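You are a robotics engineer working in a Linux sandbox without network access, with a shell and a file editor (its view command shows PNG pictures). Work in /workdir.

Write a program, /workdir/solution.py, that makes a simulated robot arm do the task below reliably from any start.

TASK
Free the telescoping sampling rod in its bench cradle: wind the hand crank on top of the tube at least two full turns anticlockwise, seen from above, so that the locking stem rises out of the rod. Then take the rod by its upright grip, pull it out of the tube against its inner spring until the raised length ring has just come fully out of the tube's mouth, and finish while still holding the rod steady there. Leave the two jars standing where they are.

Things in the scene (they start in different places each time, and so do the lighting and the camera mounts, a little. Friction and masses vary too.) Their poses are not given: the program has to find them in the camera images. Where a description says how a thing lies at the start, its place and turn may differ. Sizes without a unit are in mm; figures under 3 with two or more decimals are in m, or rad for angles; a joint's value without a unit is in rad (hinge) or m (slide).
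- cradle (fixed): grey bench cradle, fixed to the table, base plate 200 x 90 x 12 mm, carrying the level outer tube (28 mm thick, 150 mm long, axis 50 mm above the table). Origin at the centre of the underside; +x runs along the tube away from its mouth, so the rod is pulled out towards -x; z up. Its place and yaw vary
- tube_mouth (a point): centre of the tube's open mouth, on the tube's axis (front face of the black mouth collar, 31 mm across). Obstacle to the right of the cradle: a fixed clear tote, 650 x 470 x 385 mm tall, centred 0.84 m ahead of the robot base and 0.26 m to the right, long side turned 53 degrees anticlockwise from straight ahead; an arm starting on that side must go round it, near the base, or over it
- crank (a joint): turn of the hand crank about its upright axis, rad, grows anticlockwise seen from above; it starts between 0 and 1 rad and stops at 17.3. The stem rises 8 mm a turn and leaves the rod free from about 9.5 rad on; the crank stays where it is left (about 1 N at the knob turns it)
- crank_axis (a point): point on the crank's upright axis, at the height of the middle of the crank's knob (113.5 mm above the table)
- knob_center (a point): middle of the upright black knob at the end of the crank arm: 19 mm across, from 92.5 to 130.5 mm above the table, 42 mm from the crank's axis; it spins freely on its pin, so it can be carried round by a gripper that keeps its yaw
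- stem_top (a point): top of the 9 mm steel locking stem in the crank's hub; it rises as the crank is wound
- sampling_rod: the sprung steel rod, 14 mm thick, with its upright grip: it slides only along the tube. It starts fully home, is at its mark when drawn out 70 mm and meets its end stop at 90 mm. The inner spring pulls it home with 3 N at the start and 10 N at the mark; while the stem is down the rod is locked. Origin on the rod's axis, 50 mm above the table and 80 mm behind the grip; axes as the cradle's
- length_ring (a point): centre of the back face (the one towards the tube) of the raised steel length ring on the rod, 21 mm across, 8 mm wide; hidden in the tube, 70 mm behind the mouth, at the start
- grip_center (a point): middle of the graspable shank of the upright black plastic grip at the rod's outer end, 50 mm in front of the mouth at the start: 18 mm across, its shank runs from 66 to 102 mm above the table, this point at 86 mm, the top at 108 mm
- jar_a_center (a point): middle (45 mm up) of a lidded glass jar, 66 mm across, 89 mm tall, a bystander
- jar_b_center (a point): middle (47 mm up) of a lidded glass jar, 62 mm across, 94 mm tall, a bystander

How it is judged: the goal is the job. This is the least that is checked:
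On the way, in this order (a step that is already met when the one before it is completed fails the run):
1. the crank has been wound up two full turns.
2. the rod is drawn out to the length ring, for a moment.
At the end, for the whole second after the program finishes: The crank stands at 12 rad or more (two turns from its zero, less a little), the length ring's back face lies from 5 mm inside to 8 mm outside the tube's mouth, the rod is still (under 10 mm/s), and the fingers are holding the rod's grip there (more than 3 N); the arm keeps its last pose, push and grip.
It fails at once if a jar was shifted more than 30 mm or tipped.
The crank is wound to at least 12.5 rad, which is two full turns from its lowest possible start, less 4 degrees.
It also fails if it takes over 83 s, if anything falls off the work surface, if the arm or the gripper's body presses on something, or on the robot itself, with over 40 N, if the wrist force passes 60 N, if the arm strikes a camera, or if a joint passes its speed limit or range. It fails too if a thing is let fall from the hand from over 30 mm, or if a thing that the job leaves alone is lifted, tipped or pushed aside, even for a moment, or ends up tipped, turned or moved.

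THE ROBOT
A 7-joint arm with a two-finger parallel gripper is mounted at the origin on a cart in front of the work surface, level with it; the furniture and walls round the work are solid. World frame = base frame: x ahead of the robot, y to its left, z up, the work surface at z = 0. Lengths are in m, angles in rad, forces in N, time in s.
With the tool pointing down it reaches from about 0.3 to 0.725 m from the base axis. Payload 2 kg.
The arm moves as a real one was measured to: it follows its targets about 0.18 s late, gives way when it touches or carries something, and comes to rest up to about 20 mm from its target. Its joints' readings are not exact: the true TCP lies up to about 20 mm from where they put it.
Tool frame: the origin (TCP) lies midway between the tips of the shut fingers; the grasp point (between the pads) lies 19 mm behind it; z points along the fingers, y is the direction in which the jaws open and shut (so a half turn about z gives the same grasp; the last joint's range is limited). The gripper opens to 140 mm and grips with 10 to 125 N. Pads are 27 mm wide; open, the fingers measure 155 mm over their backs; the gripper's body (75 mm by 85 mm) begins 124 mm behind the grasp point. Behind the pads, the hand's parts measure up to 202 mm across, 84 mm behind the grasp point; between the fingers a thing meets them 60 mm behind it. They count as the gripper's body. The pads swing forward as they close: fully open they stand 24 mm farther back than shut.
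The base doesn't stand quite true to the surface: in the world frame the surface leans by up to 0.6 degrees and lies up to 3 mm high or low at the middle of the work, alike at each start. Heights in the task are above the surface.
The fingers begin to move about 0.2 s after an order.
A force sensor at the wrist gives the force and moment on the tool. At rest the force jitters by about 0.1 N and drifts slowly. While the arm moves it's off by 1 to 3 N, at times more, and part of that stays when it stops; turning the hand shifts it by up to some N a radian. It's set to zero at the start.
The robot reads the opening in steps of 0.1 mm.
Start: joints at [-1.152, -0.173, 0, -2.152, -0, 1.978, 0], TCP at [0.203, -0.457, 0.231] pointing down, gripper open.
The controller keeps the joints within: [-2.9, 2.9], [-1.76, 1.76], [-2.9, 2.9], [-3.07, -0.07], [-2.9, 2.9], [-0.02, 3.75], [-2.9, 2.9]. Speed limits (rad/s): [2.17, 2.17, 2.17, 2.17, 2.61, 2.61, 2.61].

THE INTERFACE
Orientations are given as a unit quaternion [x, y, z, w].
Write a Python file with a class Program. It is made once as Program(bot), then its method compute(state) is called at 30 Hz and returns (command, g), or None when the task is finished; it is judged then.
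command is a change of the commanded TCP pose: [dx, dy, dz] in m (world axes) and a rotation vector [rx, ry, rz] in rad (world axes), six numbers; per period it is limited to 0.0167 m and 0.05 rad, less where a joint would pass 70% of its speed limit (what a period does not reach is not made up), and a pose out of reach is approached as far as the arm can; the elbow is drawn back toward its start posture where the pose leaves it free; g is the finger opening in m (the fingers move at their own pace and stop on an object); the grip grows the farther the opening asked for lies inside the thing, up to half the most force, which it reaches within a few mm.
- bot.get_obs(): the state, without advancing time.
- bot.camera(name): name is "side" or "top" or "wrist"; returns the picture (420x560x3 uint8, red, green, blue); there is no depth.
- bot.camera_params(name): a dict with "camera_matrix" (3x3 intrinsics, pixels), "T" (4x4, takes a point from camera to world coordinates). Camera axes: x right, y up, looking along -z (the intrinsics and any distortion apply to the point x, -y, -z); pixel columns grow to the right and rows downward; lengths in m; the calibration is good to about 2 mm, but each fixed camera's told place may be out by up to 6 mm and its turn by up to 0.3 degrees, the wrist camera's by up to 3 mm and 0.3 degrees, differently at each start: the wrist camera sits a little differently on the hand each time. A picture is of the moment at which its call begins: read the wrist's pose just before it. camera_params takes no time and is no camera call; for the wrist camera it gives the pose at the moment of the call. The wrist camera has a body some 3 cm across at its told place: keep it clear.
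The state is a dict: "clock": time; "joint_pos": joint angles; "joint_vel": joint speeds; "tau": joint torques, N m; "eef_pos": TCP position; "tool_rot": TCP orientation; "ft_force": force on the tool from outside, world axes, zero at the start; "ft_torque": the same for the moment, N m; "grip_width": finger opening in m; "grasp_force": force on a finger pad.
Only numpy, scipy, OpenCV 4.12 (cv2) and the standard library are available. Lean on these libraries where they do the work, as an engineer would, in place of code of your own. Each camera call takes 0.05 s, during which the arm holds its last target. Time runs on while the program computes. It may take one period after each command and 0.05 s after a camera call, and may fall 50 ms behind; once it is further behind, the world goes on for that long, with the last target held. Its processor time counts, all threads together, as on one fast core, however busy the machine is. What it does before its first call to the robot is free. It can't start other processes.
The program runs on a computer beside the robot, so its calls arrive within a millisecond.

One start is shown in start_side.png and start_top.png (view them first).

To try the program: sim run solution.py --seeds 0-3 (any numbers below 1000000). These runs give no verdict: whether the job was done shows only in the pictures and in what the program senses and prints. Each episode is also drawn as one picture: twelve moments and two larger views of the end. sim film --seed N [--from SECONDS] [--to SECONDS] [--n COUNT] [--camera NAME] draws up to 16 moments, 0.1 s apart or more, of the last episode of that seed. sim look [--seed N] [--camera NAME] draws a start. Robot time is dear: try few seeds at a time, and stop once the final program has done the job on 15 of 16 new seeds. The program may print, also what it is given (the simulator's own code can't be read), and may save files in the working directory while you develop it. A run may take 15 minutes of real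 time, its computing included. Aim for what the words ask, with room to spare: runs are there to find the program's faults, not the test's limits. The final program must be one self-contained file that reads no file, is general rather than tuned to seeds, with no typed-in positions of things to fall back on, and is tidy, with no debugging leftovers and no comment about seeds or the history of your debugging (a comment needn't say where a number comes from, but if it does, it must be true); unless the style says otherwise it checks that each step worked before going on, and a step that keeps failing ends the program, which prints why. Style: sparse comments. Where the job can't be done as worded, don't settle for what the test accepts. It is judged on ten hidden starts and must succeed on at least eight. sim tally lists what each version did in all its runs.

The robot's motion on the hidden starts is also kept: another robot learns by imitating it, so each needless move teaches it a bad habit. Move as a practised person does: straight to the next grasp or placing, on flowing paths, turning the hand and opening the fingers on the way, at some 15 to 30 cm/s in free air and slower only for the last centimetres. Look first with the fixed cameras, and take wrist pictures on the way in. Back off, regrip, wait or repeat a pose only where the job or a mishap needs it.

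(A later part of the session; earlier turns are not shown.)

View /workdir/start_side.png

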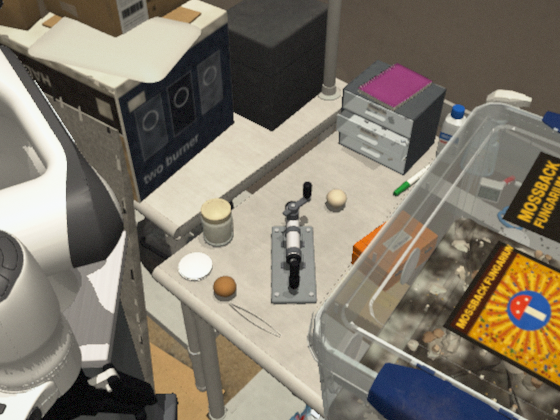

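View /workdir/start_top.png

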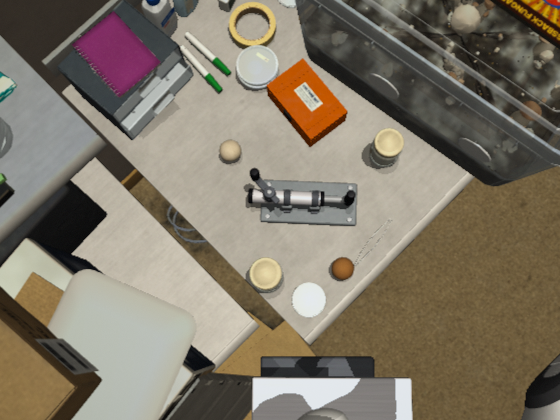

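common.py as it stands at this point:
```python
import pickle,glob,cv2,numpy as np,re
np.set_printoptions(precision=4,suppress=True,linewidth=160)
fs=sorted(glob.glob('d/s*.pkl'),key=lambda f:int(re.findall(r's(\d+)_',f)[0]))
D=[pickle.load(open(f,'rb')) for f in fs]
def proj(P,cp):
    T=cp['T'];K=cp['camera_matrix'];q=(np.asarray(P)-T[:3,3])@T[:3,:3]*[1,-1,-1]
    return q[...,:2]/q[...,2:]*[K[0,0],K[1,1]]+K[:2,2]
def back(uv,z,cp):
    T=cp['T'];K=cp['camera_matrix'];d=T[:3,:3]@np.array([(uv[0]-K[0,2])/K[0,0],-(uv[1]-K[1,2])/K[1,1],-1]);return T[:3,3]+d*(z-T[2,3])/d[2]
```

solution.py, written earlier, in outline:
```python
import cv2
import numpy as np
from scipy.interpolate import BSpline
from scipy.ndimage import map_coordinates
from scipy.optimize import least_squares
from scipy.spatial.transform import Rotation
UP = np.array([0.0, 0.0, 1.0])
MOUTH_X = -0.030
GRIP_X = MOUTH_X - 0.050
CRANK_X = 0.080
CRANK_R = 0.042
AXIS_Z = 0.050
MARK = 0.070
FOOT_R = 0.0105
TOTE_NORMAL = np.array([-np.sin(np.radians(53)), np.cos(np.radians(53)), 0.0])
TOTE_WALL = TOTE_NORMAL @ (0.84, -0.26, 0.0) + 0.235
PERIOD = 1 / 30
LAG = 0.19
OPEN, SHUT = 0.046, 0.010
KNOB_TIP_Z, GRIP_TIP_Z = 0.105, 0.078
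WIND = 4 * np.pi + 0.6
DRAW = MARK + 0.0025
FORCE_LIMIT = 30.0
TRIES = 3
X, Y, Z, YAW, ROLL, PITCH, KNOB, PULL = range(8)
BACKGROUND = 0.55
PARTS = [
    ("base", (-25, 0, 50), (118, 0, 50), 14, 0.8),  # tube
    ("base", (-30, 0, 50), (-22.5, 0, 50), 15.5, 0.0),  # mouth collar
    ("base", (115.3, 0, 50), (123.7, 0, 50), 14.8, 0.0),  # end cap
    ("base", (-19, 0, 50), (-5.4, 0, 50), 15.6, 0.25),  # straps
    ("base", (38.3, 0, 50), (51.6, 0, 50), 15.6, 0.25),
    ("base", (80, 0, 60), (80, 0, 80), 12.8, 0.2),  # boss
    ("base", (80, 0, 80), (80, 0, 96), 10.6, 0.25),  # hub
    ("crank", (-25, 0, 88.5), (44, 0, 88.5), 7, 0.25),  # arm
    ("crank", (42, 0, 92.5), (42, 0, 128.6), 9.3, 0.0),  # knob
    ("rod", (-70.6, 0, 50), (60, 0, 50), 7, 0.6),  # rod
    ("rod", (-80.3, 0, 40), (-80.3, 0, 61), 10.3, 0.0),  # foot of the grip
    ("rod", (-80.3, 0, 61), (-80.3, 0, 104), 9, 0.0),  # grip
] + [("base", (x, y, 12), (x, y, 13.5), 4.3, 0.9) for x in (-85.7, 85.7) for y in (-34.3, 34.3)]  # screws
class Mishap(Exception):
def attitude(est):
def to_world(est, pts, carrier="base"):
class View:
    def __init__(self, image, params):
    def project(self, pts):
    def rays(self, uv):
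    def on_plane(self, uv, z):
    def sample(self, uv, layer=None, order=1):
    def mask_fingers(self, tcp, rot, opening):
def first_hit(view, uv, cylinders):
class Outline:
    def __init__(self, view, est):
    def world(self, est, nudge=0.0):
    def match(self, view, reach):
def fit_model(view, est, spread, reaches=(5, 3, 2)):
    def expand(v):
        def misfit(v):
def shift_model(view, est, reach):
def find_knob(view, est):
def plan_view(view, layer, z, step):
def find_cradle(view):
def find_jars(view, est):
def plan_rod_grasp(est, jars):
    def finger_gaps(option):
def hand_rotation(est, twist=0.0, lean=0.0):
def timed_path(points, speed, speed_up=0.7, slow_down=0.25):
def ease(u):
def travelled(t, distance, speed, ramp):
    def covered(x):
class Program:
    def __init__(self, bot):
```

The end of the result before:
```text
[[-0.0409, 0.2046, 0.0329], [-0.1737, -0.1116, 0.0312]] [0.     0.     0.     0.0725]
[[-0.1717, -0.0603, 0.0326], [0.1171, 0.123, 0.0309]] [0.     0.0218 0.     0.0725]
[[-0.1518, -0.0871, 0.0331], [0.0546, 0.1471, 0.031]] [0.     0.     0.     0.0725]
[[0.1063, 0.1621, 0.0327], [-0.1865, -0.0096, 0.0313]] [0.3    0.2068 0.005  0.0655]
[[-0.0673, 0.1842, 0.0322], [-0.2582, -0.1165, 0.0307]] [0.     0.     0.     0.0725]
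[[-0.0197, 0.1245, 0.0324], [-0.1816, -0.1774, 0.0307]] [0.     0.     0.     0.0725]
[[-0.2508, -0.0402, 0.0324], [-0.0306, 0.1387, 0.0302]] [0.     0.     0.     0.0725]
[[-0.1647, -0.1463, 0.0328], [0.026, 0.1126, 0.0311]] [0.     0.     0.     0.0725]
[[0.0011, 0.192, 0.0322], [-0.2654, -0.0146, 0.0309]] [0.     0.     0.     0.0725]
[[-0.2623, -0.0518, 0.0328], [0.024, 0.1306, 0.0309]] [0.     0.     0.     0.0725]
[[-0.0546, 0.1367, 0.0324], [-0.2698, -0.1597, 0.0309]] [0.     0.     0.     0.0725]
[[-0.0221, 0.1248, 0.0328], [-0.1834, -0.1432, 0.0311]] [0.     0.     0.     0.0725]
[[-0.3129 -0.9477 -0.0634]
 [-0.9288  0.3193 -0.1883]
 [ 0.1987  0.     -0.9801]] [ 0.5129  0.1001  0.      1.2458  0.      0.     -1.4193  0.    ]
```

```bash
cd /workdir; cat solution.py devtail.py > dev.py; sim run dev.py --seeds 0-0; ls pics
cat > show.py <<'E'
from common import *
import sys,solution
from solution import *
log,F=pickle.load(open(sys.argv[1],'rb'))
k=int(sys.argv[2])
if k:
  for st,g,tr,op,w,rf,q in log[::k]:print('%.2f'%st['clock'],st['eef_pos'].round(3),((st['eef_pos']-g)*1000).round(1),(tr[:3]*1000).round(1),(st['ft_force']).round(1),'%.1f %.0f %.2f'%(st['grip_width']*1000,st['grasp_force'],w), np.degrees((Rotation.from_quat(st['tool_rot'])*Rotation.from_quat(q).inv()).magnitude()).round(1))
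o=[]
for im,K,eye,ax,cl,e,q in F[1:]:
    T=np.eye(4);T[:3,3]=eye;T[:3,:3]=ax*(1,-1,-1);v=View(im,dict(camera_matrix=K,T=T));v.clear=cl
    ol=Outline(v,e);off,fd=ol.match(v,2);f=2
    im=cv2.resize((255*(im/255.)**.6).astype(np.uint8)[...,::-1],None,fx=f,fy=f,interpolation=cv2.INTER_CUBIC)
    for p,a,b in zip(ol.uv,off,fd):cv2.circle(im,tuple(np.rint((p+.5)*f-.5).astype(int)),1,(0,255,0) if b and abs(a)<1 else (0,0,255),-1)
    o.append(im[:760,380:800])
while len(o)%4:o.append(o[0]*0)
cv2.imwrite('z.png',np.vstack([np.hstack(o[i:i+4]) for i in range(0,len(o),4)]))
E
python3 show.py d/r_577_111.pkl 4
```

View /workdir/z.png

```text
seed 0: ran (18.25 s, 0.08 s of it while the program computed)
  peaks (forces smoothed over 0.04 s; joint_speed as a share of its limit): {'wrist_N': 10.97, 'joint_speed': 0.38}
  printed:
    fit [ 0.5775  0.1115  0.      1.229   0.      0.     -0.7402  0.    ] 0.95
    fit [ 0.5876  0.0962  0.0049  1.2167 -0.034   0.0097 -0.7643  0.    ] 0.88
    fit [ 0.5874  0.0978  0.0049  1.215  -0.0286  0.0037 -0.7432  0.    ] 0.86
    fit [ 0.5863  0.0979  0.0033  1.2151 -0.0267  0.0098 -0.7489  0.    ] 0.8
    fit [ 0.5868  0.0977  0.0051  1.2185 -0.03    0.0088 12.2747  0.    ] 0.91
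    fit [ 0.5864  0.098   0.0059  1.2195 -0.0283  0.0092 12.2943  0.    ] 0.94
    fit [ 0.5854  0.0987  0.0029  1.2229 -0.0237  0.008  12.2943  0.0709] 0.91
    fit [ 0.5854  0.0987  0.0029  1.2225 -0.0227  0.0084 12.2943  0.0716] 0.93
    Wound 2.07 turns; the ring stands +1.6 mm from the mouth.
    /workdir/d/r_577_111.pkl (0.0, np.float64(0.0), 0.0, 0.07250000000000001)
seed 0 drawn, picture: /workdir/pics/film_14_0.png
1 run
film_13_0.png
film_14_0.png
look_1.png
0.00 [ 0.203 -0.457  0.229] [0. 0. 0.] [0. 0. 0.] [0. 0. 0.] 139.9 0 0.00 0.0
0.27 [ 0.203 -0.457  0.229] [-6.5 -9.9  0.1] [ 0.1  0.1 -0. ] [-0.  -0.1  0.1] 139.9 0 0.00 0.3
0.40 [ 0.204 -0.456  0.229] [-18.6 -28.8   0.1] [0.5 0.8 0. ] [-1.1 -0.6  0.4] 126.0 0 0.00 1.2
0.53 [ 0.211 -0.449  0.226] [-30.5 -50.4  -2. ] [1.7 3.3 0.4] [-1.5 -0.9 -1.5] 92.7 0 0.00 2.3
0.67 [ 0.229 -0.429  0.224] [-31.8 -60.   -4.1] [3.  7.5 1.4] [-1.1 -0.8  0. ] 59.3 0 0.00 3.1
0.80 [ 0.256 -0.397  0.224] [-25.5 -58.   -3.4] [ 2.9 12.   2.6] [-0.6 -0.3 -1.1] 46.0 0 0.00 3.8
0.93 [ 0.281 -0.36   0.226] [-20.1 -51.4  -0.5] [ 1.2 14.9  3.2] [ 0.2 -0.5 -1.4] 46.0 0 0.00 4.3
1.07 [ 0.301 -0.324  0.229] [-19.4 -45.2   2.4] [-1.2 16.1  3. ] [0.  1.8 0.1] 46.0 0 0.00 4.7
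1.20 [ 0.318 -0.29   0.229] [-22.3 -41.4   3.7] [-3.1 16.1  2.3] [ 1.   1.3 -0.4] 46.0 0 0.00 4.8
1.33 [ 0.334 -0.258  0.229] [-26.2 -39.7   3.6] [-4.1 15.4  1.6] [-1.5  0.4 -0.4] 46.0 0 0.00 4.8
1.47 [ 0.351 -0.228  0.227] [-29.3 -39.4   2.8] [-4.1 14.5  1. ] [-0.1 -0.1 -0.3] 46.0 0 0.00 4.8
1.60 [ 0.368 -0.198  0.225] [-31.8 -39.2   1.5] [-3.4 13.6  0.7] [0.7 0.8 0.4] 46.0 0 0.00 4.7
1.73 [ 0.383 -0.167  0.222] [-36.7 -38.5  -0.4] [-1.7 12.5  1. ] [ 1.2  0.7 -0.4] 46.0 0 0.00 4.6
1.87 [ 0.398 -0.137  0.221] [-42.  -38.8  -0.3] [ 1.5 11.4  1.6] [ 0.3 -0.1 -0.3] 46.0 0 0.00 4.4
2.00 [ 0.415 -0.108  0.222] [-44.3 -40.1   2. ] [ 5.6 10.5  1.7] [-0.2 -0.2  0. ] 46.0 0 0.00 4.3
2.13 [ 0.436 -0.079  0.223] [-43.3 -40.7   4.3] [ 9.8 10.   1.3] [-0.6  0.2  0.7] 46.0 0 0.00 4.0
2.27 [ 0.46  -0.048  0.222] [-39.6 -39.7   5.2] [13.2  9.3  0.5] [-0.2  0.7  0.8] 46.0 0 0.00 3.5
2.40 [ 0.482 -0.019  0.22 ] [-36.8 -41.    5.3] [15.7  8.6 -0.2] [ 0.1 -0.3 -0.9] 46.0 0 0.00 3.0
2.53 [0.504 0.008 0.218] [-34.8 -43.3   5.3] [17.7  8.5 -0.8] [-2.1 -0.5  0.2] 46.0 0 0.00 2.6
2.67 [0.526 0.036 0.215] [-33.1 -45.1   5.8] [19.1  9.  -1.2] [ 0.1 -0.1 -0.4] 46.0 0 0.00 2.2
2.80 [0.548 0.065 0.213] [-30.3 -45.9   7.2] [20.   9.9 -1.7] [ 1.  -0.4 -1.3] 46.0 0 0.00 1.7
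2.93 [0.571 0.097 0.209] [-28.1 -41.6   8.3] [20.  10.6 -2.1] [0.4 0.5 0.2] 46.0 0 0.00 1.3
3.12 [0.601 0.139 0.201] [-26.1 -28.8  10.2] [19.  10.5 -2.5] [ 0.4  0.6 -0.8] 46.0 0 0.00 1.7
3.30 [0.63  0.168 0.193] [-14.3 -20.3  23. ] [18.2 10.3 -2.7] [1.2 0.1 0.2] 46.0 0 0.00 1.2
3.43 [0.646 0.186 0.181] [-2.9 -6.1 31.1] [17.1  9.6 -3.4] [0.6 0.5 2.1] 46.0 0 0.00 1.1
3.62 [0.653 0.199 0.151] [ 3.9  5.9 23.1] [15.5  8.2 -4.1] [ 0.2  0.1 -1.6] 46.0 0 0.00 1.2
3.75 [0.653 0.2   0.131] [ 3.9  6.7 14.2] [14.5  6.3 -3.3] [-0.1  0.2 -0.9] 46.0 0 0.00 2.0
3.88 [0.657 0.199 0.117] [7.8 5.7 6.6] [12.9  4.7 -2.3] [ 1.  -0.2 -0.7] 46.0 0 0.00 1.9
4.02 [0.66  0.198 0.107] [10.7  3.9 -0.6] [10.3  3.4 -1.1] [-0.2  0.4  0.2] 46.0 0 0.00 1.3
4.15 [0.661 0.197 0.102] [11.6  3.4 -6.5] [7.2 2.5 0.5] [-0.1 -0.2 -0. ] 46.0 0 0.00 0.9
4.28 [0.661 0.197 0.099] [11.5  3.  -8.7] [4.1 1.6 2.7] [ 0.5 -0.  -0.5] 46.0 0 0.00 0.6
4.42 [0.659 0.196 0.101] [ 9.7  2.1 -7.3] [1.3 1.  4.8] [-0.2  0.2 -0.5] 46.0 0 0.00 0.7
4.55 [0.656 0.195 0.104] [ 6.8  1.1 -4. ] [-0.8  0.6  6.3] [ 0.6  0.4 -0.4] 46.0 0 0.00 1.0
4.68 [0.653 0.194 0.107] [ 3.8  0.  -0.7] [-1.8  0.5  6.7] [-0.2 -0.7  0.2] 46.0 0 0.00 1.2
4.82 [0.651 0.193 0.109] [ 1.4 -0.7  1.1] [-1.8  0.5  6.7] [ 0.1 -0.2 -0.2] 46.0 0 0.00 1.2
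4.95 [0.649 0.192 0.11 ] [ 0.1 -1.5  1.6] [-1.8  0.5  6.7] [ 0.2  0.  -0.3] 32.0 0 0.00 1.1
5.08 [0.649 0.192 0.11 ] [ 0.2 -0.5  0.4] [-1.3  1.8  5.4] [-0.4 -0.   0.9] 15.5 64 -0.00 0.9
5.22 [0.649 0.193 0.11 ] [ 2.4 -4.3  0.5] [-1.4  2.   5.4] [-0.  -0.5  0.9] 15.5 64 -0.00 0.8
5.35 [0.649 0.193 0.11 ] [  9.4 -12.3   0.9] [-1.5  2.2  5.4] [ 0.7 -1.3  0.8] 15.5 64 0.00 0.8
5.48 [0.647 0.196 0.11 ] [ 21.3 -16.9   1.3] [-2.1  3.3  5.3] [ 1.3 -2.3  1.1] 15.5 64 0.09 0.7
5.62 [0.641 0.206 0.11 ] [ 31.7 -10.    1.7] [-3.6  5.1  5.3] [ 1.6 -1.   1.7] 15.5 64 0.35 0.6
5.75 [0.628 0.216 0.11 ] [35.3  4.1  1.7] [-6.   6.5  5.2] [ 2.1 -1.4  2.1] 15.5 64 0.72 1.2
5.88 [0.612 0.22  0.109] [32.3 18.8  1.6] [-9.1  7.   5.1] [ 2.1 -0.9  1.9] 15.5 64 1.08 1.6
6.02 [0.595 0.218 0.109] [23.9 30.9  1.3] [-12.5   6.2   5.1] [1.6 1.6 0.9] 15.5 64 1.45 1.4
6.15 [0.58  0.208 0.109] [10.3 37.6  0.9] [-15.6   4.2   5. ] [1.  2.  0.7] 15.5 64 1.84 0.6
6.28 [0.569 0.191 0.109] [-4.7 36.6  0.4] [-17.4   1.3   5.1] [ 1.3  1.2 -1.2] 15.5 64 2.28 0.5
6.42 [0.567 0.171 0.109] [-16.8  30.   -0.1] [-17.5  -1.7   4.9] [ 3.1  2.6 -3.7] 15.5 64 2.73 0.9
6.55 [0.573 0.155 0.109] [-25.7  21.9  -0.4] [-15.8  -4.    4.2] [ 6.   4.6 -6.8] 15.5 63 3.12 1.3
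6.68 [0.58  0.147 0.109] [-35.1  14.7  -0.8] [-12.4  -5.9   3.5] [ 5.4  7.  -3.9] 15.5 64 3.40 1.8
6.82 [0.59  0.14  0.109] [-41.5   3.3  -0.9] [-8.  -8.5  3.3] [ 0.8  4.6 -2.3] 15.5 64 3.68 1.9
6.95 [0.601 0.136 0.11 ] [-43.4 -11.3  -0.7] [ -2.3 -10.4   3.4] [-1.6  2.2 -1.4] 15.5 64 3.97 1.3
7.08 [0.615 0.136 0.11 ] [-36.6 -26.8  -0.3] [  4.2 -10.6   3.5] [-1.7  0.2 -1.1] 15.5 64 4.35 1.0
7.22 [0.631 0.142 0.11 ] [-21.3 -37.6   0.1] [10.  -8.3  3.6] [-2.1  0.1 -0.6] 15.5 64 4.81 1.0
7.35 [0.645 0.155 0.11 ] [ -2.5 -40.1   0.6] [13.5 -4.2  3.6] [-0.7 -1.6  1.4] 15.5 64 5.31 0.9
7.48 [0.651 0.173 0.11 ] [ 15.  -34.1   1.2] [14.4  0.1  3.5] [-1.6 -1.4  1.9] 15.5 64 5.81 1.1
7.62 [0.649 0.192 0.11 ] [ 27.9 -22.2   1.6] [13.3  3.5  3.5] [-2.  -2.6  2.2] 15.5 64 6.28 1.1
7.75 [0.641 0.206 0.11 ] [36.7 -8.9  1.8] [10.5  5.7  4.1] [-4.2 -4.7  5.4] 15.5 65 6.64 1.2
7.88 [0.631 0.214 0.11 ] [42.5  4.8  1.9] [6.7 7.9 4.2] [ 0.8 -1.7  3.6] 15.5 64 6.92 1.3
8.02 [0.62  0.219 0.11 ] [43.6 20.9  1.9] [1.2 9.6 4.1] [2.  0.2 1.4] 15.5 64 7.19 1.1
8.15 [0.607 0.22  0.11 ] [36.6 37.6  1.6] [-5.7 10.1  4.1] [1.2 3.1 1. ] 15.5 64 7.48 1.1
8.28 [0.588 0.214 0.109] [18.5 48.8  1.1] [-12.6   8.2   4.1] [0.7 4.5 0.6] 15.5 64 7.90 0.8
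8.42 [0.572 0.198 0.109] [-3.8 48.   0.5] [-17.2   3.6   4.1] [-0.8  2.6  0.3] 15.5 64 8.39 0.6
8.55 [0.567 0.175 0.109] [-21.  36.   0.] [-18.4  -1.5   4.1] [ 2.3  1.9 -2.7] 15.5 64 8.94 1.1
8.68 [0.574 0.154 0.109] [-29.3  21.3  -0.3] [-16.6  -5.    3.5] [ 5.8  4.4 -6.4] 15.5 63 9.46 1.2
8.82 [0.583 0.144 0.109] [-37.2  11.5  -0.7] [-12.7  -6.9   2.8] [ 4.2  7.7 -4.9] 15.5 64 9.77 1.5
8.95 [0.593 0.139 0.109] [-42.6  -0.8  -0.7] [-8.  -9.3  2.7] [-1.1  3.7 -2.2] 15.5 64 10.05 1.6
9.08 [0.604 0.136 0.11 ] [-42.7 -15.9  -0.4] [ -2.  -11.    2.8] [-2.5  1.  -0.9] 15.5 64 10.35 1.1
9.22 [0.619 0.137 0.11 ] [-33.7 -30.8  -0. ] [  4.7 -10.6   3. ] [-2.2 -1.4 -1.6] 15.5 64 10.74 0.9
9.35 [0.635 0.144 0.11 ] [-17.2 -40.2   0.5] [10.3 -7.6  3. ] [-1.5 -0.3 -0.1] 15.5 64 11.20 0.6
9.48 [0.646 0.158 0.11 ] [  1.5 -40.7   1. ] [13.5 -3.   3. ] [-2.  -1.5  2.1] 15.5 64 11.68 0.4
9.62 [0.651 0.177 0.11 ] [ 14.6 -30.4   1.4] [14.1  1.7  3. ] [-0.4 -2.   3. ] 15.5 64 12.17 0.8
9.75 [0.648 0.194 0.11 ] [ 16.2 -16.4   1.5] [12.6  5.3  3.1] [-2.9 -3.1  2.6] 15.5 64 12.59 0.9
9.88 [0.643 0.203 0.11 ] [11.6 -7.   1.3] [10.2  7.3  3.7] [-4.5 -4.3  4.5] 15.5 65 12.85 1.1
10.02 [0.641 0.206 0.11 ] [ 9.3 -4.   1.3] [7.7 8.6 4.2] [-4.4 -4.8  4. ] 15.5 64 12.94 1.1
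10.15 [0.641 0.207 0.11 ] [ 9.2 -3.8  1.3] [5.3 9.7 4.6] [-3.8 -4.9  3.6] 15.5 64 12.94 1.0
10.28 [0.64  0.207 0.11 ] [ 8.8 -3.6  1.3] [ 3.1 10.8  4.9] [-2.5 -4.6  2.7] 15.5 64 12.95 1.0
10.42 [0.639 0.208 0.11 ] [ 7.3 -2.2  1.3] [ 1.2 11.9  5.1] [-1.8 -3.7  2.4] 15.5 64 13.00 1.0
10.55 [0.637 0.21  0.11 ] [ 5.2 -0.4  1.3] [ 0.4 12.2  5.2] [-1.  -3.3  1.6] 15.5 64 13.03 1.0
10.68 [0.635 0.212 0.11 ] [3.4 1.1 1.3] [ 0.4 12.   5.3] [-0.4 -3.   1.3] 15.5 64 13.03 1.1
10.82 [0.634 0.213 0.109] [ 2.7  2.6 -2. ] [ 0.  11.7  5.2] [ 0.  -0.9  0.1] 37.8 0 13.03 1.0
10.95 [0.634 0.216 0.109] [  3.    5.8 -16.2] [-0.8 10.5  5.2] [ 0.4 -0.  -0.7] 46.0 0 13.03 0.9
11.08 [0.635 0.217 0.113] [  7.2  14.8 -36.3] [-1.7  8.8  5.9] [ 0.1 -0.8 -2. ] 46.0 0 13.03 0.6
11.22 [0.639 0.218 0.127] [ 23.5  46.4 -31.7] [-3.4  6.6  8.2] [-0.4  1.9 -2.3] 46.0 0 13.03 0.9
11.35 [0.638 0.204 0.149] [ 35.2  65.8 -12.4] [-6.9  2.7 11.1] [0.  1.8 1. ] 46.0 0 13.03 1.6
11.48 [0.628 0.169 0.164] [38.9 64.9  3.4] [-12.   -2.3  11.2] [ 0.7  1.  -0.6] 46.0 0 13.03 1.9
11.62 [0.61  0.125 0.17 ] [33.7 50.9 12.2] [-16.7  -5.1   9.3] [-0.1 -1.2  1. ] 46.0 0 13.03 1.5
11.80 [0.578 0.068 0.167] [14.7 28.5 18.8] [-18.9  -4.7   6.8] [-0.6 -1.5  0.6] 46.0 0 13.03 1.8
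11.93 [0.56  0.042 0.161] [ 2.  15.5 30.5] [-17.8  -2.7   4.4] [ 1.5 -1.1  1.2] 46.0 0 13.03 2.1
12.07 [0.55  0.025 0.148] [-7.5  0.3 35.1] [-15.5  -1.3   2.1] [ 0.  -1.3  0.5] 46.0 0 13.03 1.5
12.25 [0.542 0.017 0.12 ] [-15.5  -7.5  25. ] [-12.    0.7  -0.1] [-0.2  0.3 -1. ] 46.0 0 13.03 0.7
12.38 [0.539 0.018 0.106] [-17.9  -6.7  17.7] [-7.3  2.6 -1.7] [-0.7  0.  -0.4] 46.0 0 13.03 0.5
12.52 [0.541 0.02  0.094] [-15.9  -4.7   9. ] [-2.8  4.  -2.7] [-0.2  0.7 -0.5] 46.0 0 13.03 0.3
12.65 [0.544 0.022 0.084] [-13.4  -2.4  -0.4] [ 1.   4.9 -2.8] [ 0.4  0.2 -0.2] 46.0 0 13.03 0.3
12.78 [0.545 0.023 0.079] [-12.2  -0.8  -5.5] [ 4.4  5.3 -1.7] [-0.1  0.3 -0.5] 46.0 0 13.03 0.4
12.92 [0.548 0.025 0.079] [-9.   0.3 -5.3] [ 7.2  5.3 -0.2] [ 0.  -0.5 -0.5] 46.0 0 13.03 0.5
13.05 [0.553 0.025 0.082] [-4.2  0.9 -2.8] [8.8 5.1 0.8] [ 0.4 -0.4  0.1] 46.0 0 13.03 0.7
13.18 [0.557 0.025 0.084] [-0.3  1.  -0.9] [8.8 5.1 0.8] [0.1 0.1 0.3] 46.0 0 13.03 0.9
13.32 [0.559 0.025 0.084] [ 1.8  0.9 -0.4] [8.8 5.1 0.8] [ 0.1 -0.6 -0.1] 40.0 0 13.03 1.0
13.45 [0.555 0.027 0.084] [-3.9  1.7  0.2] [6.  4.2 2. ] [-2.   0.3 -6.6] 14.8 62 13.03 0.5
13.58 [0.555 0.027 0.084] [-2.8  4.2 -0.1] [5.2 4.2 2.6] [-4.9  0.2  3.8] 14.8 64 13.03 0.5
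13.72 [0.555 0.026 0.084] [-0.5 10.6 -0.2] [4.4 4.4 3. ] [-4.9  1.4  3.6] 14.8 64 13.03 0.5
13.85 [0.555 0.026 0.084] [ 3.  19.8 -0.3] [3.2 3.7 3.5] [-4.8  4.   3.4] 14.8 64 13.03 0.5
13.98 [0.555 0.025 0.084] [ 6.3 28.9 -0.4] [1.1 1.3 4.1] [-5.3  6.2  4.9] 14.8 64 13.03 0.5
14.12 [0.552 0.019 0.084] [ 7.6 32.6 -0.6] [-1.4 -2.6  4.6] [-3.3  6.6  3. ] 14.8 63 13.03 0.5
14.25 [0.548 0.008 0.084] [ 7.  31.2 -0.7] [-3.7 -6.7  4.8] [-1.6  6.9  0.6] 14.8 63 13.03 0.6
14.38 [ 0.543 -0.005  0.084] [ 5.6 27.7 -0.8] [ -5.4 -10.2   4.8] [-0.2  6.9 -0.5] 14.8 63 13.03 0.7
14.52 [ 0.539 -0.018  0.084] [ 3.6 22.2 -1. ] [ -6.9 -13.    4.7] [ 0.1  9.2 -0.5] 14.8 63 13.03 0.8
14.65 [ 0.535 -0.027  0.084] [ 1.1 15.3 -1. ] [ -8.1 -15.4   4.5] [ 0.7  8.9 -1.5] 14.8 63 13.03 0.8
14.78 [ 0.533 -0.033  0.084] [-1.1  9.4 -1.1] [ -9.  -17.3   4.4] [ 1.7  9.5 -1.2] 14.8 63 13.03 0.8
14.92 [ 0.532 -0.036  0.084] [-2.1  6.5 -1.1] [ -9.7 -18.8   4.3] [ 2.3  9.2 -1.9] 14.8 63 13.03 0.8
15.05 [ 0.531 -0.037  0.084] [-2.5  5.4 -1.1] [-10.2 -19.9   4.2] [ 2.4  9.5 -1.3] 14.8 63 13.03 0.8
15.18 [ 0.531 -0.038  0.084] [-2.8  4.7 -1.1] [-10.7 -20.8   4.1] [ 2.4  9.9 -1.3] 14.8 63 13.03 0.8
15.32 [ 0.531 -0.039  0.084] [-3.1  3.9 -1.1] [-11.  -21.5   4.1] [ 2.5  9.7 -1.4] 14.8 63 13.03 0.8
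15.45 [ 0.531 -0.04   0.084] [-3.4  3.1 -1.1] [-11.3 -22.    4. ] [ 2.7  9.9 -1.3] 14.8 63 13.03 0.8
15.58 [ 0.53  -0.04   0.084] [-3.5  2.8 -1.1] [-11.5 -22.4   4. ] [ 2.7  9.6 -1.5] 14.8 63 13.03 0.8
15.72 [ 0.53  -0.04   0.084] [-3.5  2.8 -1.1] [-11.6 -22.7   4. ] [ 2.9  9.6 -1.3] 14.8 63 13.03 0.8
15.85 [ 0.53  -0.04   0.084] [-3.5  2.8 -1.1] [-11.8 -23.1   3.9] [ 2.8  9.6 -1.3] 14.8 63 13.03 0.8
16.03 [ 0.53  -0.04   0.084] [-2.9  2.6 -0.9] [-11.9 -23.4   3.9] [ 2.9  9.4 -1.3] 14.8 63 13.03 0.9
16.17 [ 0.53  -0.04   0.084] [-0.6  1.9 -0.3] [-12.  -23.8   3.9] [ 3.1  9.3 -1.2] 14.8 63 13.03 0.9
16.30 [ 0.53  -0.04   0.084] [ 0.5  1.6 -0. ] [-12.2 -24.2   3.9] [ 4.1  9.1 -1.3] 14.8 63 13.03 0.9
16.43 [ 0.53  -0.04   0.084] [ 0.5  1.6 -0. ] [-12.3 -24.6   3.9] [ 4.5  8.8 -1.3] 14.8 63 13.03 0.9
16.57 [ 0.53  -0.04   0.084] [ 0.4  1.3 -0. ] [-12.5 -25.    3.9] [ 5.1  9.3 -1.3] 14.8 63 13.03 0.8
16.70 [ 0.53  -0.04   0.084] [ 0.4  1.1 -0. ] [-12.6 -25.3   3.9] [ 4.6  9.4 -1.1] 14.8 63 13.03 0.8
16.83 [ 0.53  -0.041  0.084] [ 0.3  1.  -0. ] [-12.7 -25.5   3.9] [ 4.5  9.5 -1.1] 14.8 63 13.03 0.8
```

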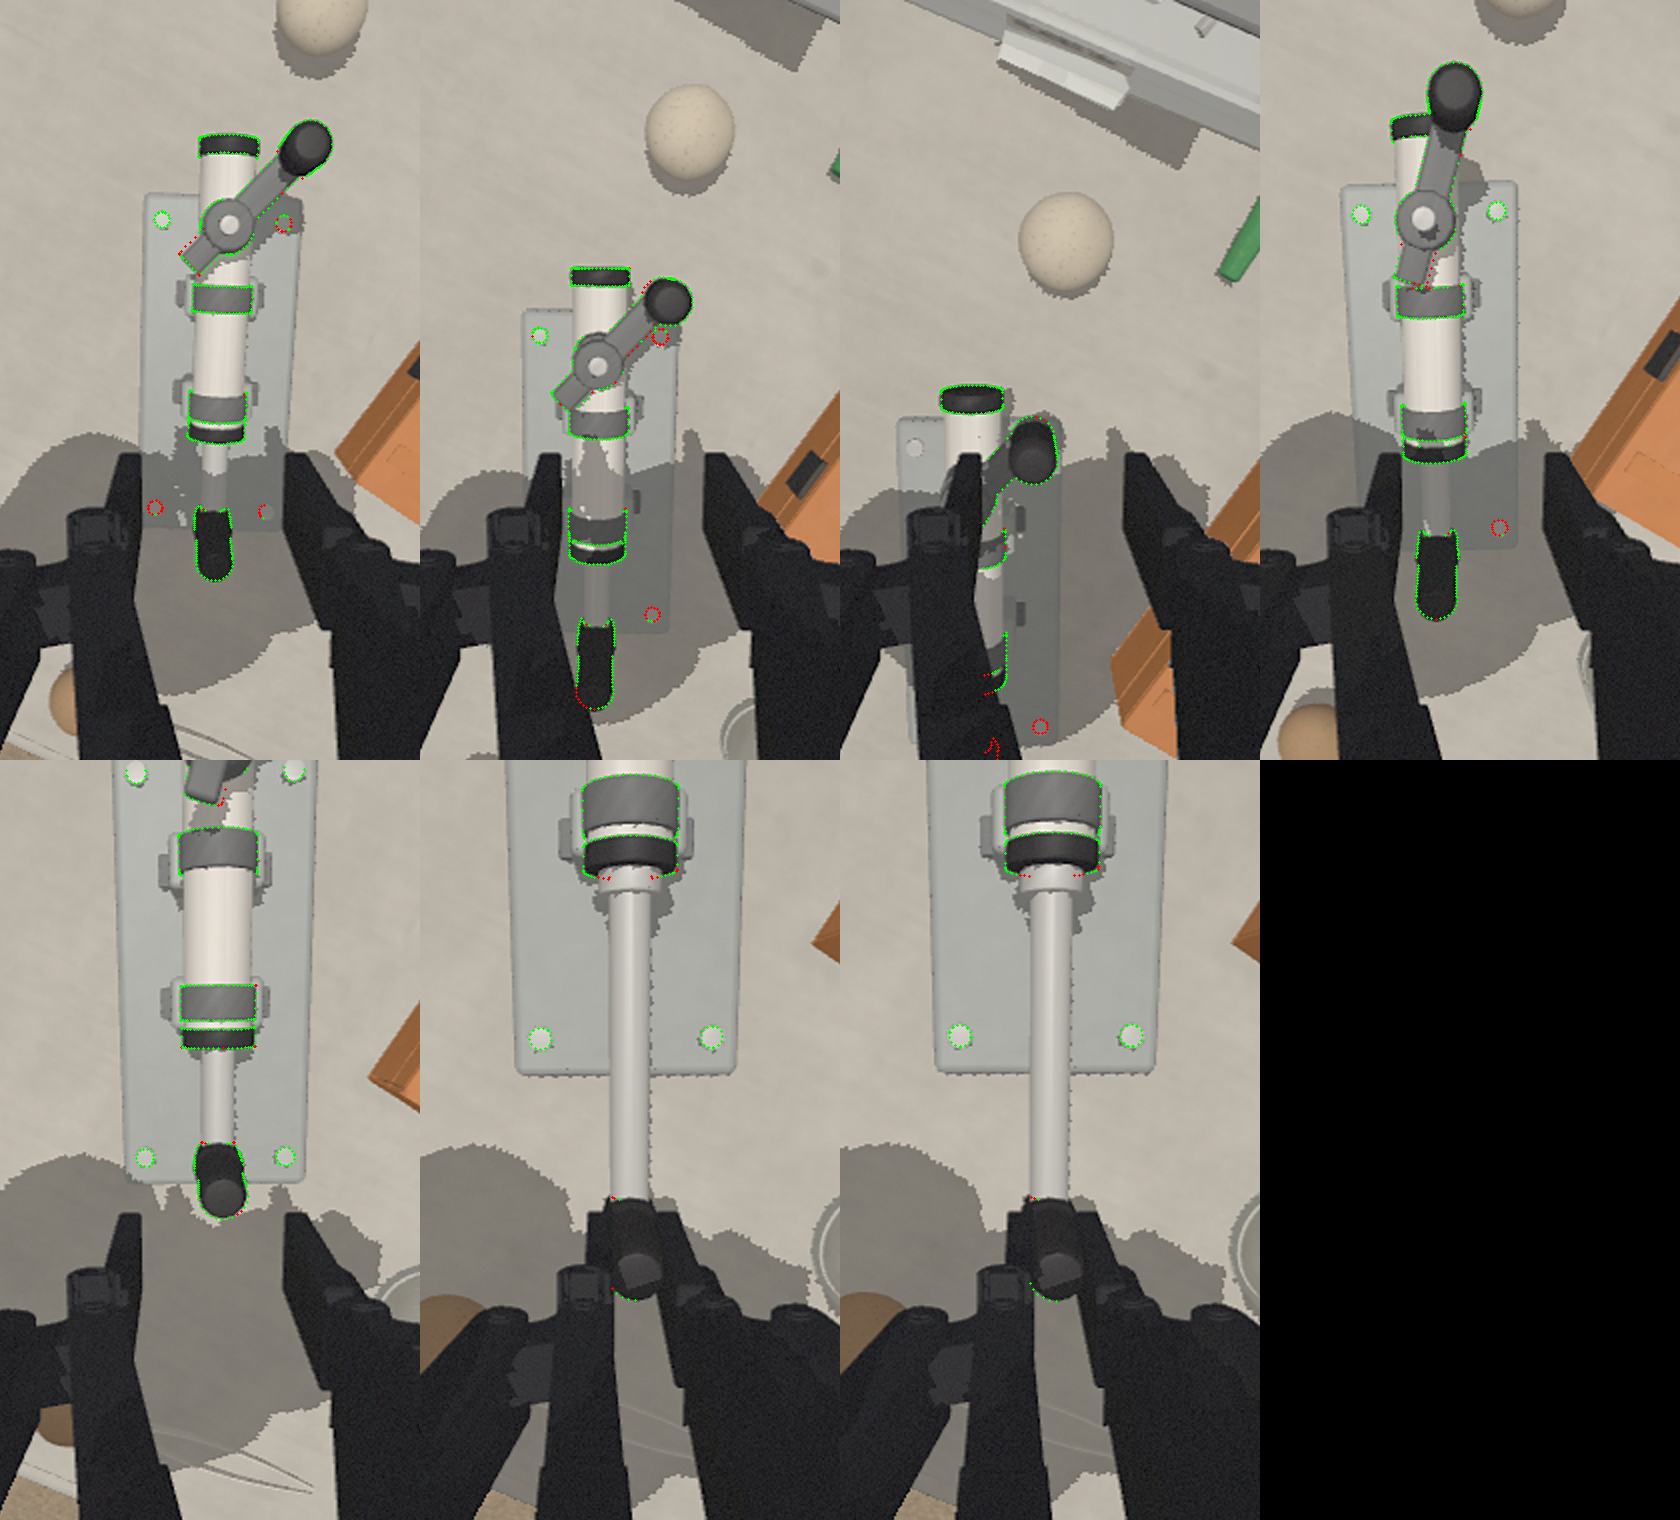

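```bash
cd /workdir; cat > idn.py <<'E'
from common import *
from scipy.optimize import least_squares
l,_,_=pickle.load(open('d/p2_577.pkl','rb'))
A=(np.array([x[0]['clock'] for x in l])[:-1],np.array([x[1] for x in l])[1:],np.array([x[0]['eef_pos'] for x in l])[:-1])
l,_=pickle.load(open('d/r_577_111.pkl','rb'))
t=np.array([x[0]['clock'] for x in l]);c=np.array([x[1]+x[2][:3] for x in l]);m=np.array([x[0]['eef_pos'] for x in l])
print(np.diff(t)[np.diff(t)>.04])
S=[A]+[(t[k],c[k],m[k]) for k in(t<4.9,(t>10.8)&(t<13.3))]
def sim(p,t,c,m):
    d,w,z,f,b=p;T=np.arange(t[0],t[-1],.005);u=np.interp(T-d,t,c);x=m[0];v=0;o=[]
    for ui in u.tolist():
        a=w*w*(ui+b-x-f*np.tanh(v/.01))-2*z*w*v;v+=a*.005;x+=v*.005;o.append(x)
    return np.interp(t,T,o)
for ax in range(3):
    r=least_squares(lambda p:np.concatenate([sim(p,t,c[:,ax],m[:,ax])-m[:,ax] for t,c,m in S]),[.04,10,.7,.003,0],x_scale=[.01,1,.1,.001,.001],bounds=([0,2,.1,0,-.02],[.2,30,3,.02,.02]))
    print(r.x,r.fun.std())
E
python3 idn.py
```

```text
[0.1667 0.0834 0.0834 0.0834 0.0833 0.0834 0.0833]
[ 0.121  22.37    0.9764  0.0075  0.0007] 0.005931663589486856
[ 0.1207  9.0511  0.4635  0.0014 -0.0031] 0.0022234850678377175
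[ 0.1013  8.1261  0.5607  0.0011 -0.0032] 0.0018915149830919162
```

```bash
cd /workdir; cat > idj.py <<'E'
from common import *
from scipy.spatial.transform import Rotation as R
from scipy.optimize import least_squares
DH=[(0,.333,0),(0,0,-1),(0,.316,1),(.0825,0,1),(-.0825,.384,-1),(0,0,1),(.088,0,1)]
def fk(q):
    T=np.eye(4);Z=[];O=[]
    for (a,d,s),t in zip(DH,q):
        al=s*np.pi/2;ca,sa,c,s_=np.cos(al),np.sin(al),np.cos(t),np.sin(t)
        T=T@np.array([[c,-s_,0,a],[s_*ca,c*ca,-sa,-sa*d],[s_*sa,c*sa,ca,ca*d],[0,0,0,1]]);Z.append(T[:3,2]);O.append(T[:3,3])
    return T,np.array(Z),np.array(O)
l,_,_=pickle.load(open('d/p2_577.pkl','rb'))
st=l[0][0];T,_,_=fk(st['joint_pos']);tool=T[:3,:3].T@(st['eef_pos']-T[:3,3]);Rt=T[:3,:3].T@R.from_quat(st['tool_rot']).as_matrix();print(tool,Rt)
def ik(q,p,r):
    for _ in range(4):
        T,Z,O=fk(q);x=T[:3,3]+T[:3,:3]@tool;J=np.vstack([np.cross(Z,x-O).T,Z.T]);k=[0,1,3,4,5,6]
        e=np.r_[p-x,(r*R.from_matrix(T[:3,:3]@Rt).inv()).as_rotvec()];q=q.copy();q[k]+=np.linalg.solve(J[:,k],e)
    return q
S=[]
S.append((np.array([x[0]['clock'] for x in l[:-1]]),np.array([ik(a[0]['joint_pos'],b[1],R.from_quat(b[2])) for a,b in zip(l,l[1:])]),np.array([x[0]['joint_pos'] for x in l[:-1]])))
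l,_=pickle.load(open('d/r_577_111.pkl','rb'))
t=np.array([x[0]['clock'] for x in l]);c=np.array([ik(x[0]['joint_pos'],x[1]+x[2][:3],R.from_rotvec(x[2][3:])*R.from_quat(x[6])) for x in l]);m=np.array([x[0]['joint_pos'] for x in l])
S+=[(t[k],c[k],m[k]) for k in(t<4.9,(t>10.8)&(t<13.3))]
print(m[::40])
def sim(p,t,c,m):
    d,w,z,f,b=p;T=np.arange(t[0],t[-1],.004);u=np.interp(T-d,t,c);x=m[0];v=0;o=[]
    for ui in u.tolist():
        v+=(w*w*(ui+b-x)-2*z*w*v)*.004;k=w*w*f*.004;v=v-k if v>k else v+k if v<-k else 0;x+=v*.004;o.append(x)
    return np.interp(t,T,o)
for ax in [0,1,3,4,5,6]:
    r=least_squares(lambda p:np.concatenate([sim(p,t,c[:,ax],m[:,ax])-m[:,ax] for t,c,m in S]),[.08,10,.7,.005,0],x_scale=[.01,1,.1,.001,.001],diff_step=.02,bounds=([0,2,.1,0,-.03],[.2,40,3,.05,.03]))
    print(ax+1,r.x,r.fun.std())
E
python3 idj.py
```

```text
[-0.     -0.      0.3509] [[ 1.  0. -0.]
 [-0.  1. -0.]
 [ 0.  0.  1.]]
[[-1.152  -0.1679  0.     -2.1511 -0.      1.9785  0.    ]
 [-0.9091 -0.4528  0.3019 -2.4093  0.1357  1.9785  0.718 ]
 [-0.5068 -0.0119  0.6248 -2.0145  0.0049  2.0091  1.9881]
 [ 0.0027  0.5349  0.365  -1.5812 -0.2433  2.0793  2.3693]
 [ 0.13    0.4381  0.225  -1.6827 -0.1483  2.1266  2.3333]
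 [ 0.1445  0.2498  0.0897 -1.9584 -0.0456  2.2422  2.1944]
 [ 0.2862  0.2987  0.0812 -1.8816 -0.0608  2.1912  2.3116]
 [ 0.2636  0.4406  0.0111 -1.6622 -0.0277  2.1159  2.2007]
 [ 0.3301  0.4378  0.0138 -1.6681 -0.0425  2.1084  2.2826]
 [ 0.1397  0.0594 -0.1002 -2.2242 -0.0121  2.3004  1.9733]
 [ 0.1253  0.1306 -0.0721 -2.1956 -0.0057  2.3502  1.9731]
 [ 0.0106  0.0705 -0.0796 -2.2767  0.0034  2.371   1.8525]
 [-0.015   0.0626 -0.0588 -2.2892  0.0006  2.383   1.8489]]
1 [0.     3.6527 0.6289 0.     0.008 ] 0.028769802761173757
2 [0.1366 8.7198 0.6883 0.0205 0.008 ] 0.007010931496869172
4 [0.047  6.3166 0.6977 0.0315 0.0043] 0.00931178591503213
5 [ 0.0838 33.2019  1.2461  0.02    0.0025] 0.01605849183503061
6 [0.0321 6.6725 0.6744 0.0358 0.0032] 0.007127172054865136
7 [ 0.1292 33.5316  1.7706  0.0231  0.0011] 0.006766825331956276
```

```bash
cd /workdir; cat > sur.py <<'E'
import numpy as np,itertools,sys
from scipy.spatial.transform import Rotation as R
import solution as S
exec(open('idj.py').read().split('from scipy.optimize import least_squares')[1].split('l,_,_')[0])
tool=np.array([0,0,.3509])
def kin(q):
    T,Z,O=fk(q);x=T[:3,3]+T[:3,:3]@tool;return x,R.from_matrix(T[:3,:3]),np.vstack([np.cross(Z,x-O).T,Z.T])
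q0=np.array([-1.152,-.168,0,-2.151,0,1.978,0])
W=np.array([9,8.7,9,7,12,7.5,14]);Zt=np.array([.5,.65,.6,.68,.8,.67,.9]);Fr=np.array([.004,.02,.008,.03,.02,.034,.022]);DL=np.array([.11,.125,.11,.07,.09,.05,.08])
class Bot:
    def __init__(s):s.q=q0.copy();s.v=np.zeros(7);s.qc=q0.copy();s.t=0;s.h=[q0]*40
    def get_obs(s):
        x,r,_=kin(s.q);return dict(clock=s.t,eef_pos=x,tool_rot=r.as_quat(),ft_force=np.zeros(3),joint_pos=s.q.copy(),joint_vel=s.v.copy(),grip_width=.046,grasp_force=0)
    def step(s,c):
        x,r,J=kin(s.qc);p=x+c[:3];rr=R.from_rotvec(c[3:])*r
        for _ in range(2):
            s.qc=s.qc+np.linalg.pinv(J)@np.r_[p-x,(rr*r.inv()).as_rotvec()];x,r,J=kin(s.qc)
        for _ in range(8):
            dt=1/240;s.h=s.h[1:]+[s.qc];u=np.array([s.h[-1-int(d*240)][i] for i,d in enumerate(DL)])
            s.v+=(W*W*(u-s.q)-2*Zt*W*s.v)*dt;s.v=np.sign(s.v)*np.maximum(abs(s.v)-W*W*Fr*dt,0);s.q=s.q+s.v*dt;s.t+=dt
def trial(P,e):
    b=Bot();p=P(b);p.est=e.copy();p.look=lambda f:True;out=[]
    for k in range(2):
        tg=(lambda est:S.to_world(est,(.042,0,.105),'crank')) if k==0 else (lambda est:S.to_world(est,(-.08,0,.078)))
        g=p.reach(tg,S.hand_rotation,*((0,.1,(.17,)) if k==0 else (.055,.08,(.12,))),True);t0=b.t;E=[]
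        try:
          for c,_ in g:b.step(c);p.state=b.get_obs();E.append(p.tcp-tg(e))
        except S.Mishap:pass
        t1=b.t
        for _ in range(10):b.step(p.step(p.goal,p.goal_rot,np.zeros(3))[0]);p.state=b.get_obs();E.append(p.tcp-tg(e))
        E=np.array(E);E=E[len(E)//2:];n=E[:,2]<.03
        out+=[t1-t0,1e3*np.linalg.norm(E[n,:2],axis=1).max(),1e3*E[:,2].min(),1e3*np.linalg.norm(E[-1])]
    return out
ES=[np.array(x) for x in([.587,.097,0,1.215,0,0,-.75,0],[.503,.082,0,1.887,0,0,-1.26,0],[.49,.166,0,1.33,0,0,-1.06,0])]
np.set_printoptions(precision=1,suppress=True,linewidth=150)
if __name__=='__main__':
  print(np.array([trial(S.Program,e) for e in ES]))
  def tp(points,speed,speed_up=.7,slow_down=.25):
    n=len(points);k=3;knots=np.r_[np.zeros(k),np.linspace(0,1,n-k+1),np.ones(k)]
    w=S.BSpline(knots,np.eye(n),k)(np.linspace(0,1,300));ds=np.linalg.norm(np.diff(w@points,axis=0),axis=1)+1e-9;s=np.cumsum(ds)-ds/2;r=ds.sum()-s
    v=np.minimum(np.minimum(speed,np.sqrt(2*speed_up*s)),.02+KD*r)
    return np.r_[0,np.cumsum(ds/v)],w
  S.timed_path=tp
  for KD,ki,kp,leak in [(2,2,0,0),(2,0.01,0,0),(2,2,.4,0),(2,2,.4,20),(2,2.5,.6,20),(2,3,.5,40),(2,1.5,.8,20),(2,1,.8,0),(2,3,.8,20)]:
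    class P(S.Program):
        def step(s,goal,goal_rot,free=None):
            if not hasattr(s,'m'):s.m=goal.copy();s.mv=np.zeros(3);s.I=np.zeros(3);s.pe=np.zeros(3)
            sp=np.linalg.norm(s.mv)
            s.goal,s.goal_rot=goal,goal_rot;s.history=s.history[-20:]+[np.r_[s.now,goal,goal_rot.as_quat()]];past=np.array(s.history)
            due=np.mean([[np.interp(s.now-L,past[:,0],c) for c in past.T[1:4]] for L in(.17,.21,.25)],0);s.mv=(due-s.m)*30;s.m=due
            e=due-s.tcp
            due_rot=R.from_quat(past[np.abs(past[:,0]-s.now+.19).argmin(),4:])
            s.trim[3:]+=2*(due_rot*s.rot.inv()).as_rotvec()/30
            if free is None:s.I+=(ki*e-leak*sp*s.I)/30;s.pe+=.5*(kp*e-s.pe)
            move=goal+s.I+s.pe-s.sent;turn=(R.from_rotvec(s.trim[3:])*goal_rot*s.sent_rot.inv()).as_rotvec()
            s.sent,s.sent_rot=s.sent+move,R.from_rotvec(turn)*s.sent_rot
            return np.r_[move,turn],0
    print(KD,ki,kp,leak,np.array([trial(P,e) for e in ES]).mean(0))
E
OMP_NUM_THREADS=1 python3 sur.py
```

```text
[[  5.1  23.2 -21.5   2.8   3.7  21.5 -24.5   8.6]
 [  4.8  40.8 -12.5   2.    3.   18.  -15.6   3. ]
 [  5.6  38.1 -11.5   3.1   3.7  15.4 -15.6   1.4]]
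2 2 0 0 [  5.5  27.3  -6.1   5.5   2.6  20.7 -10.2   6.5]
2 0.01 0 0 [ 6.  15.2 -1.2 10.   4.   9.3 10.7 12.7]
2 2 0.4 0 [ 5.3 19.1 -5.3  3.3  2.7  6.1 -2.5  4.3]
2 2 0.4 20 [ 4.8 25.  -7.9  7.5  2.9  6.5 -2.3  2. ]
2 2.5 0.6 20 [ 4.7 18.8 -7.1  6.9  2.4 10.4 -2.2  5.5]
2 3 0.5 40 [ 4.7 18.6 -5.6  8.2  2.3  8.8 -0.9  3.8]
2 1.5 0.8 20 [ 4.8 20.  -5.9  5.1  3.3  6.8 -4.4  5.5]
2 1 0.8 0 [ 6.  17.6 -3.6  5.8  3.4  8.6 -5.   4.2]
2 3 0.8 20 [ 4.7 32.3 -6.5 16.5  3.1 19.2 -8.2  6.8]
```

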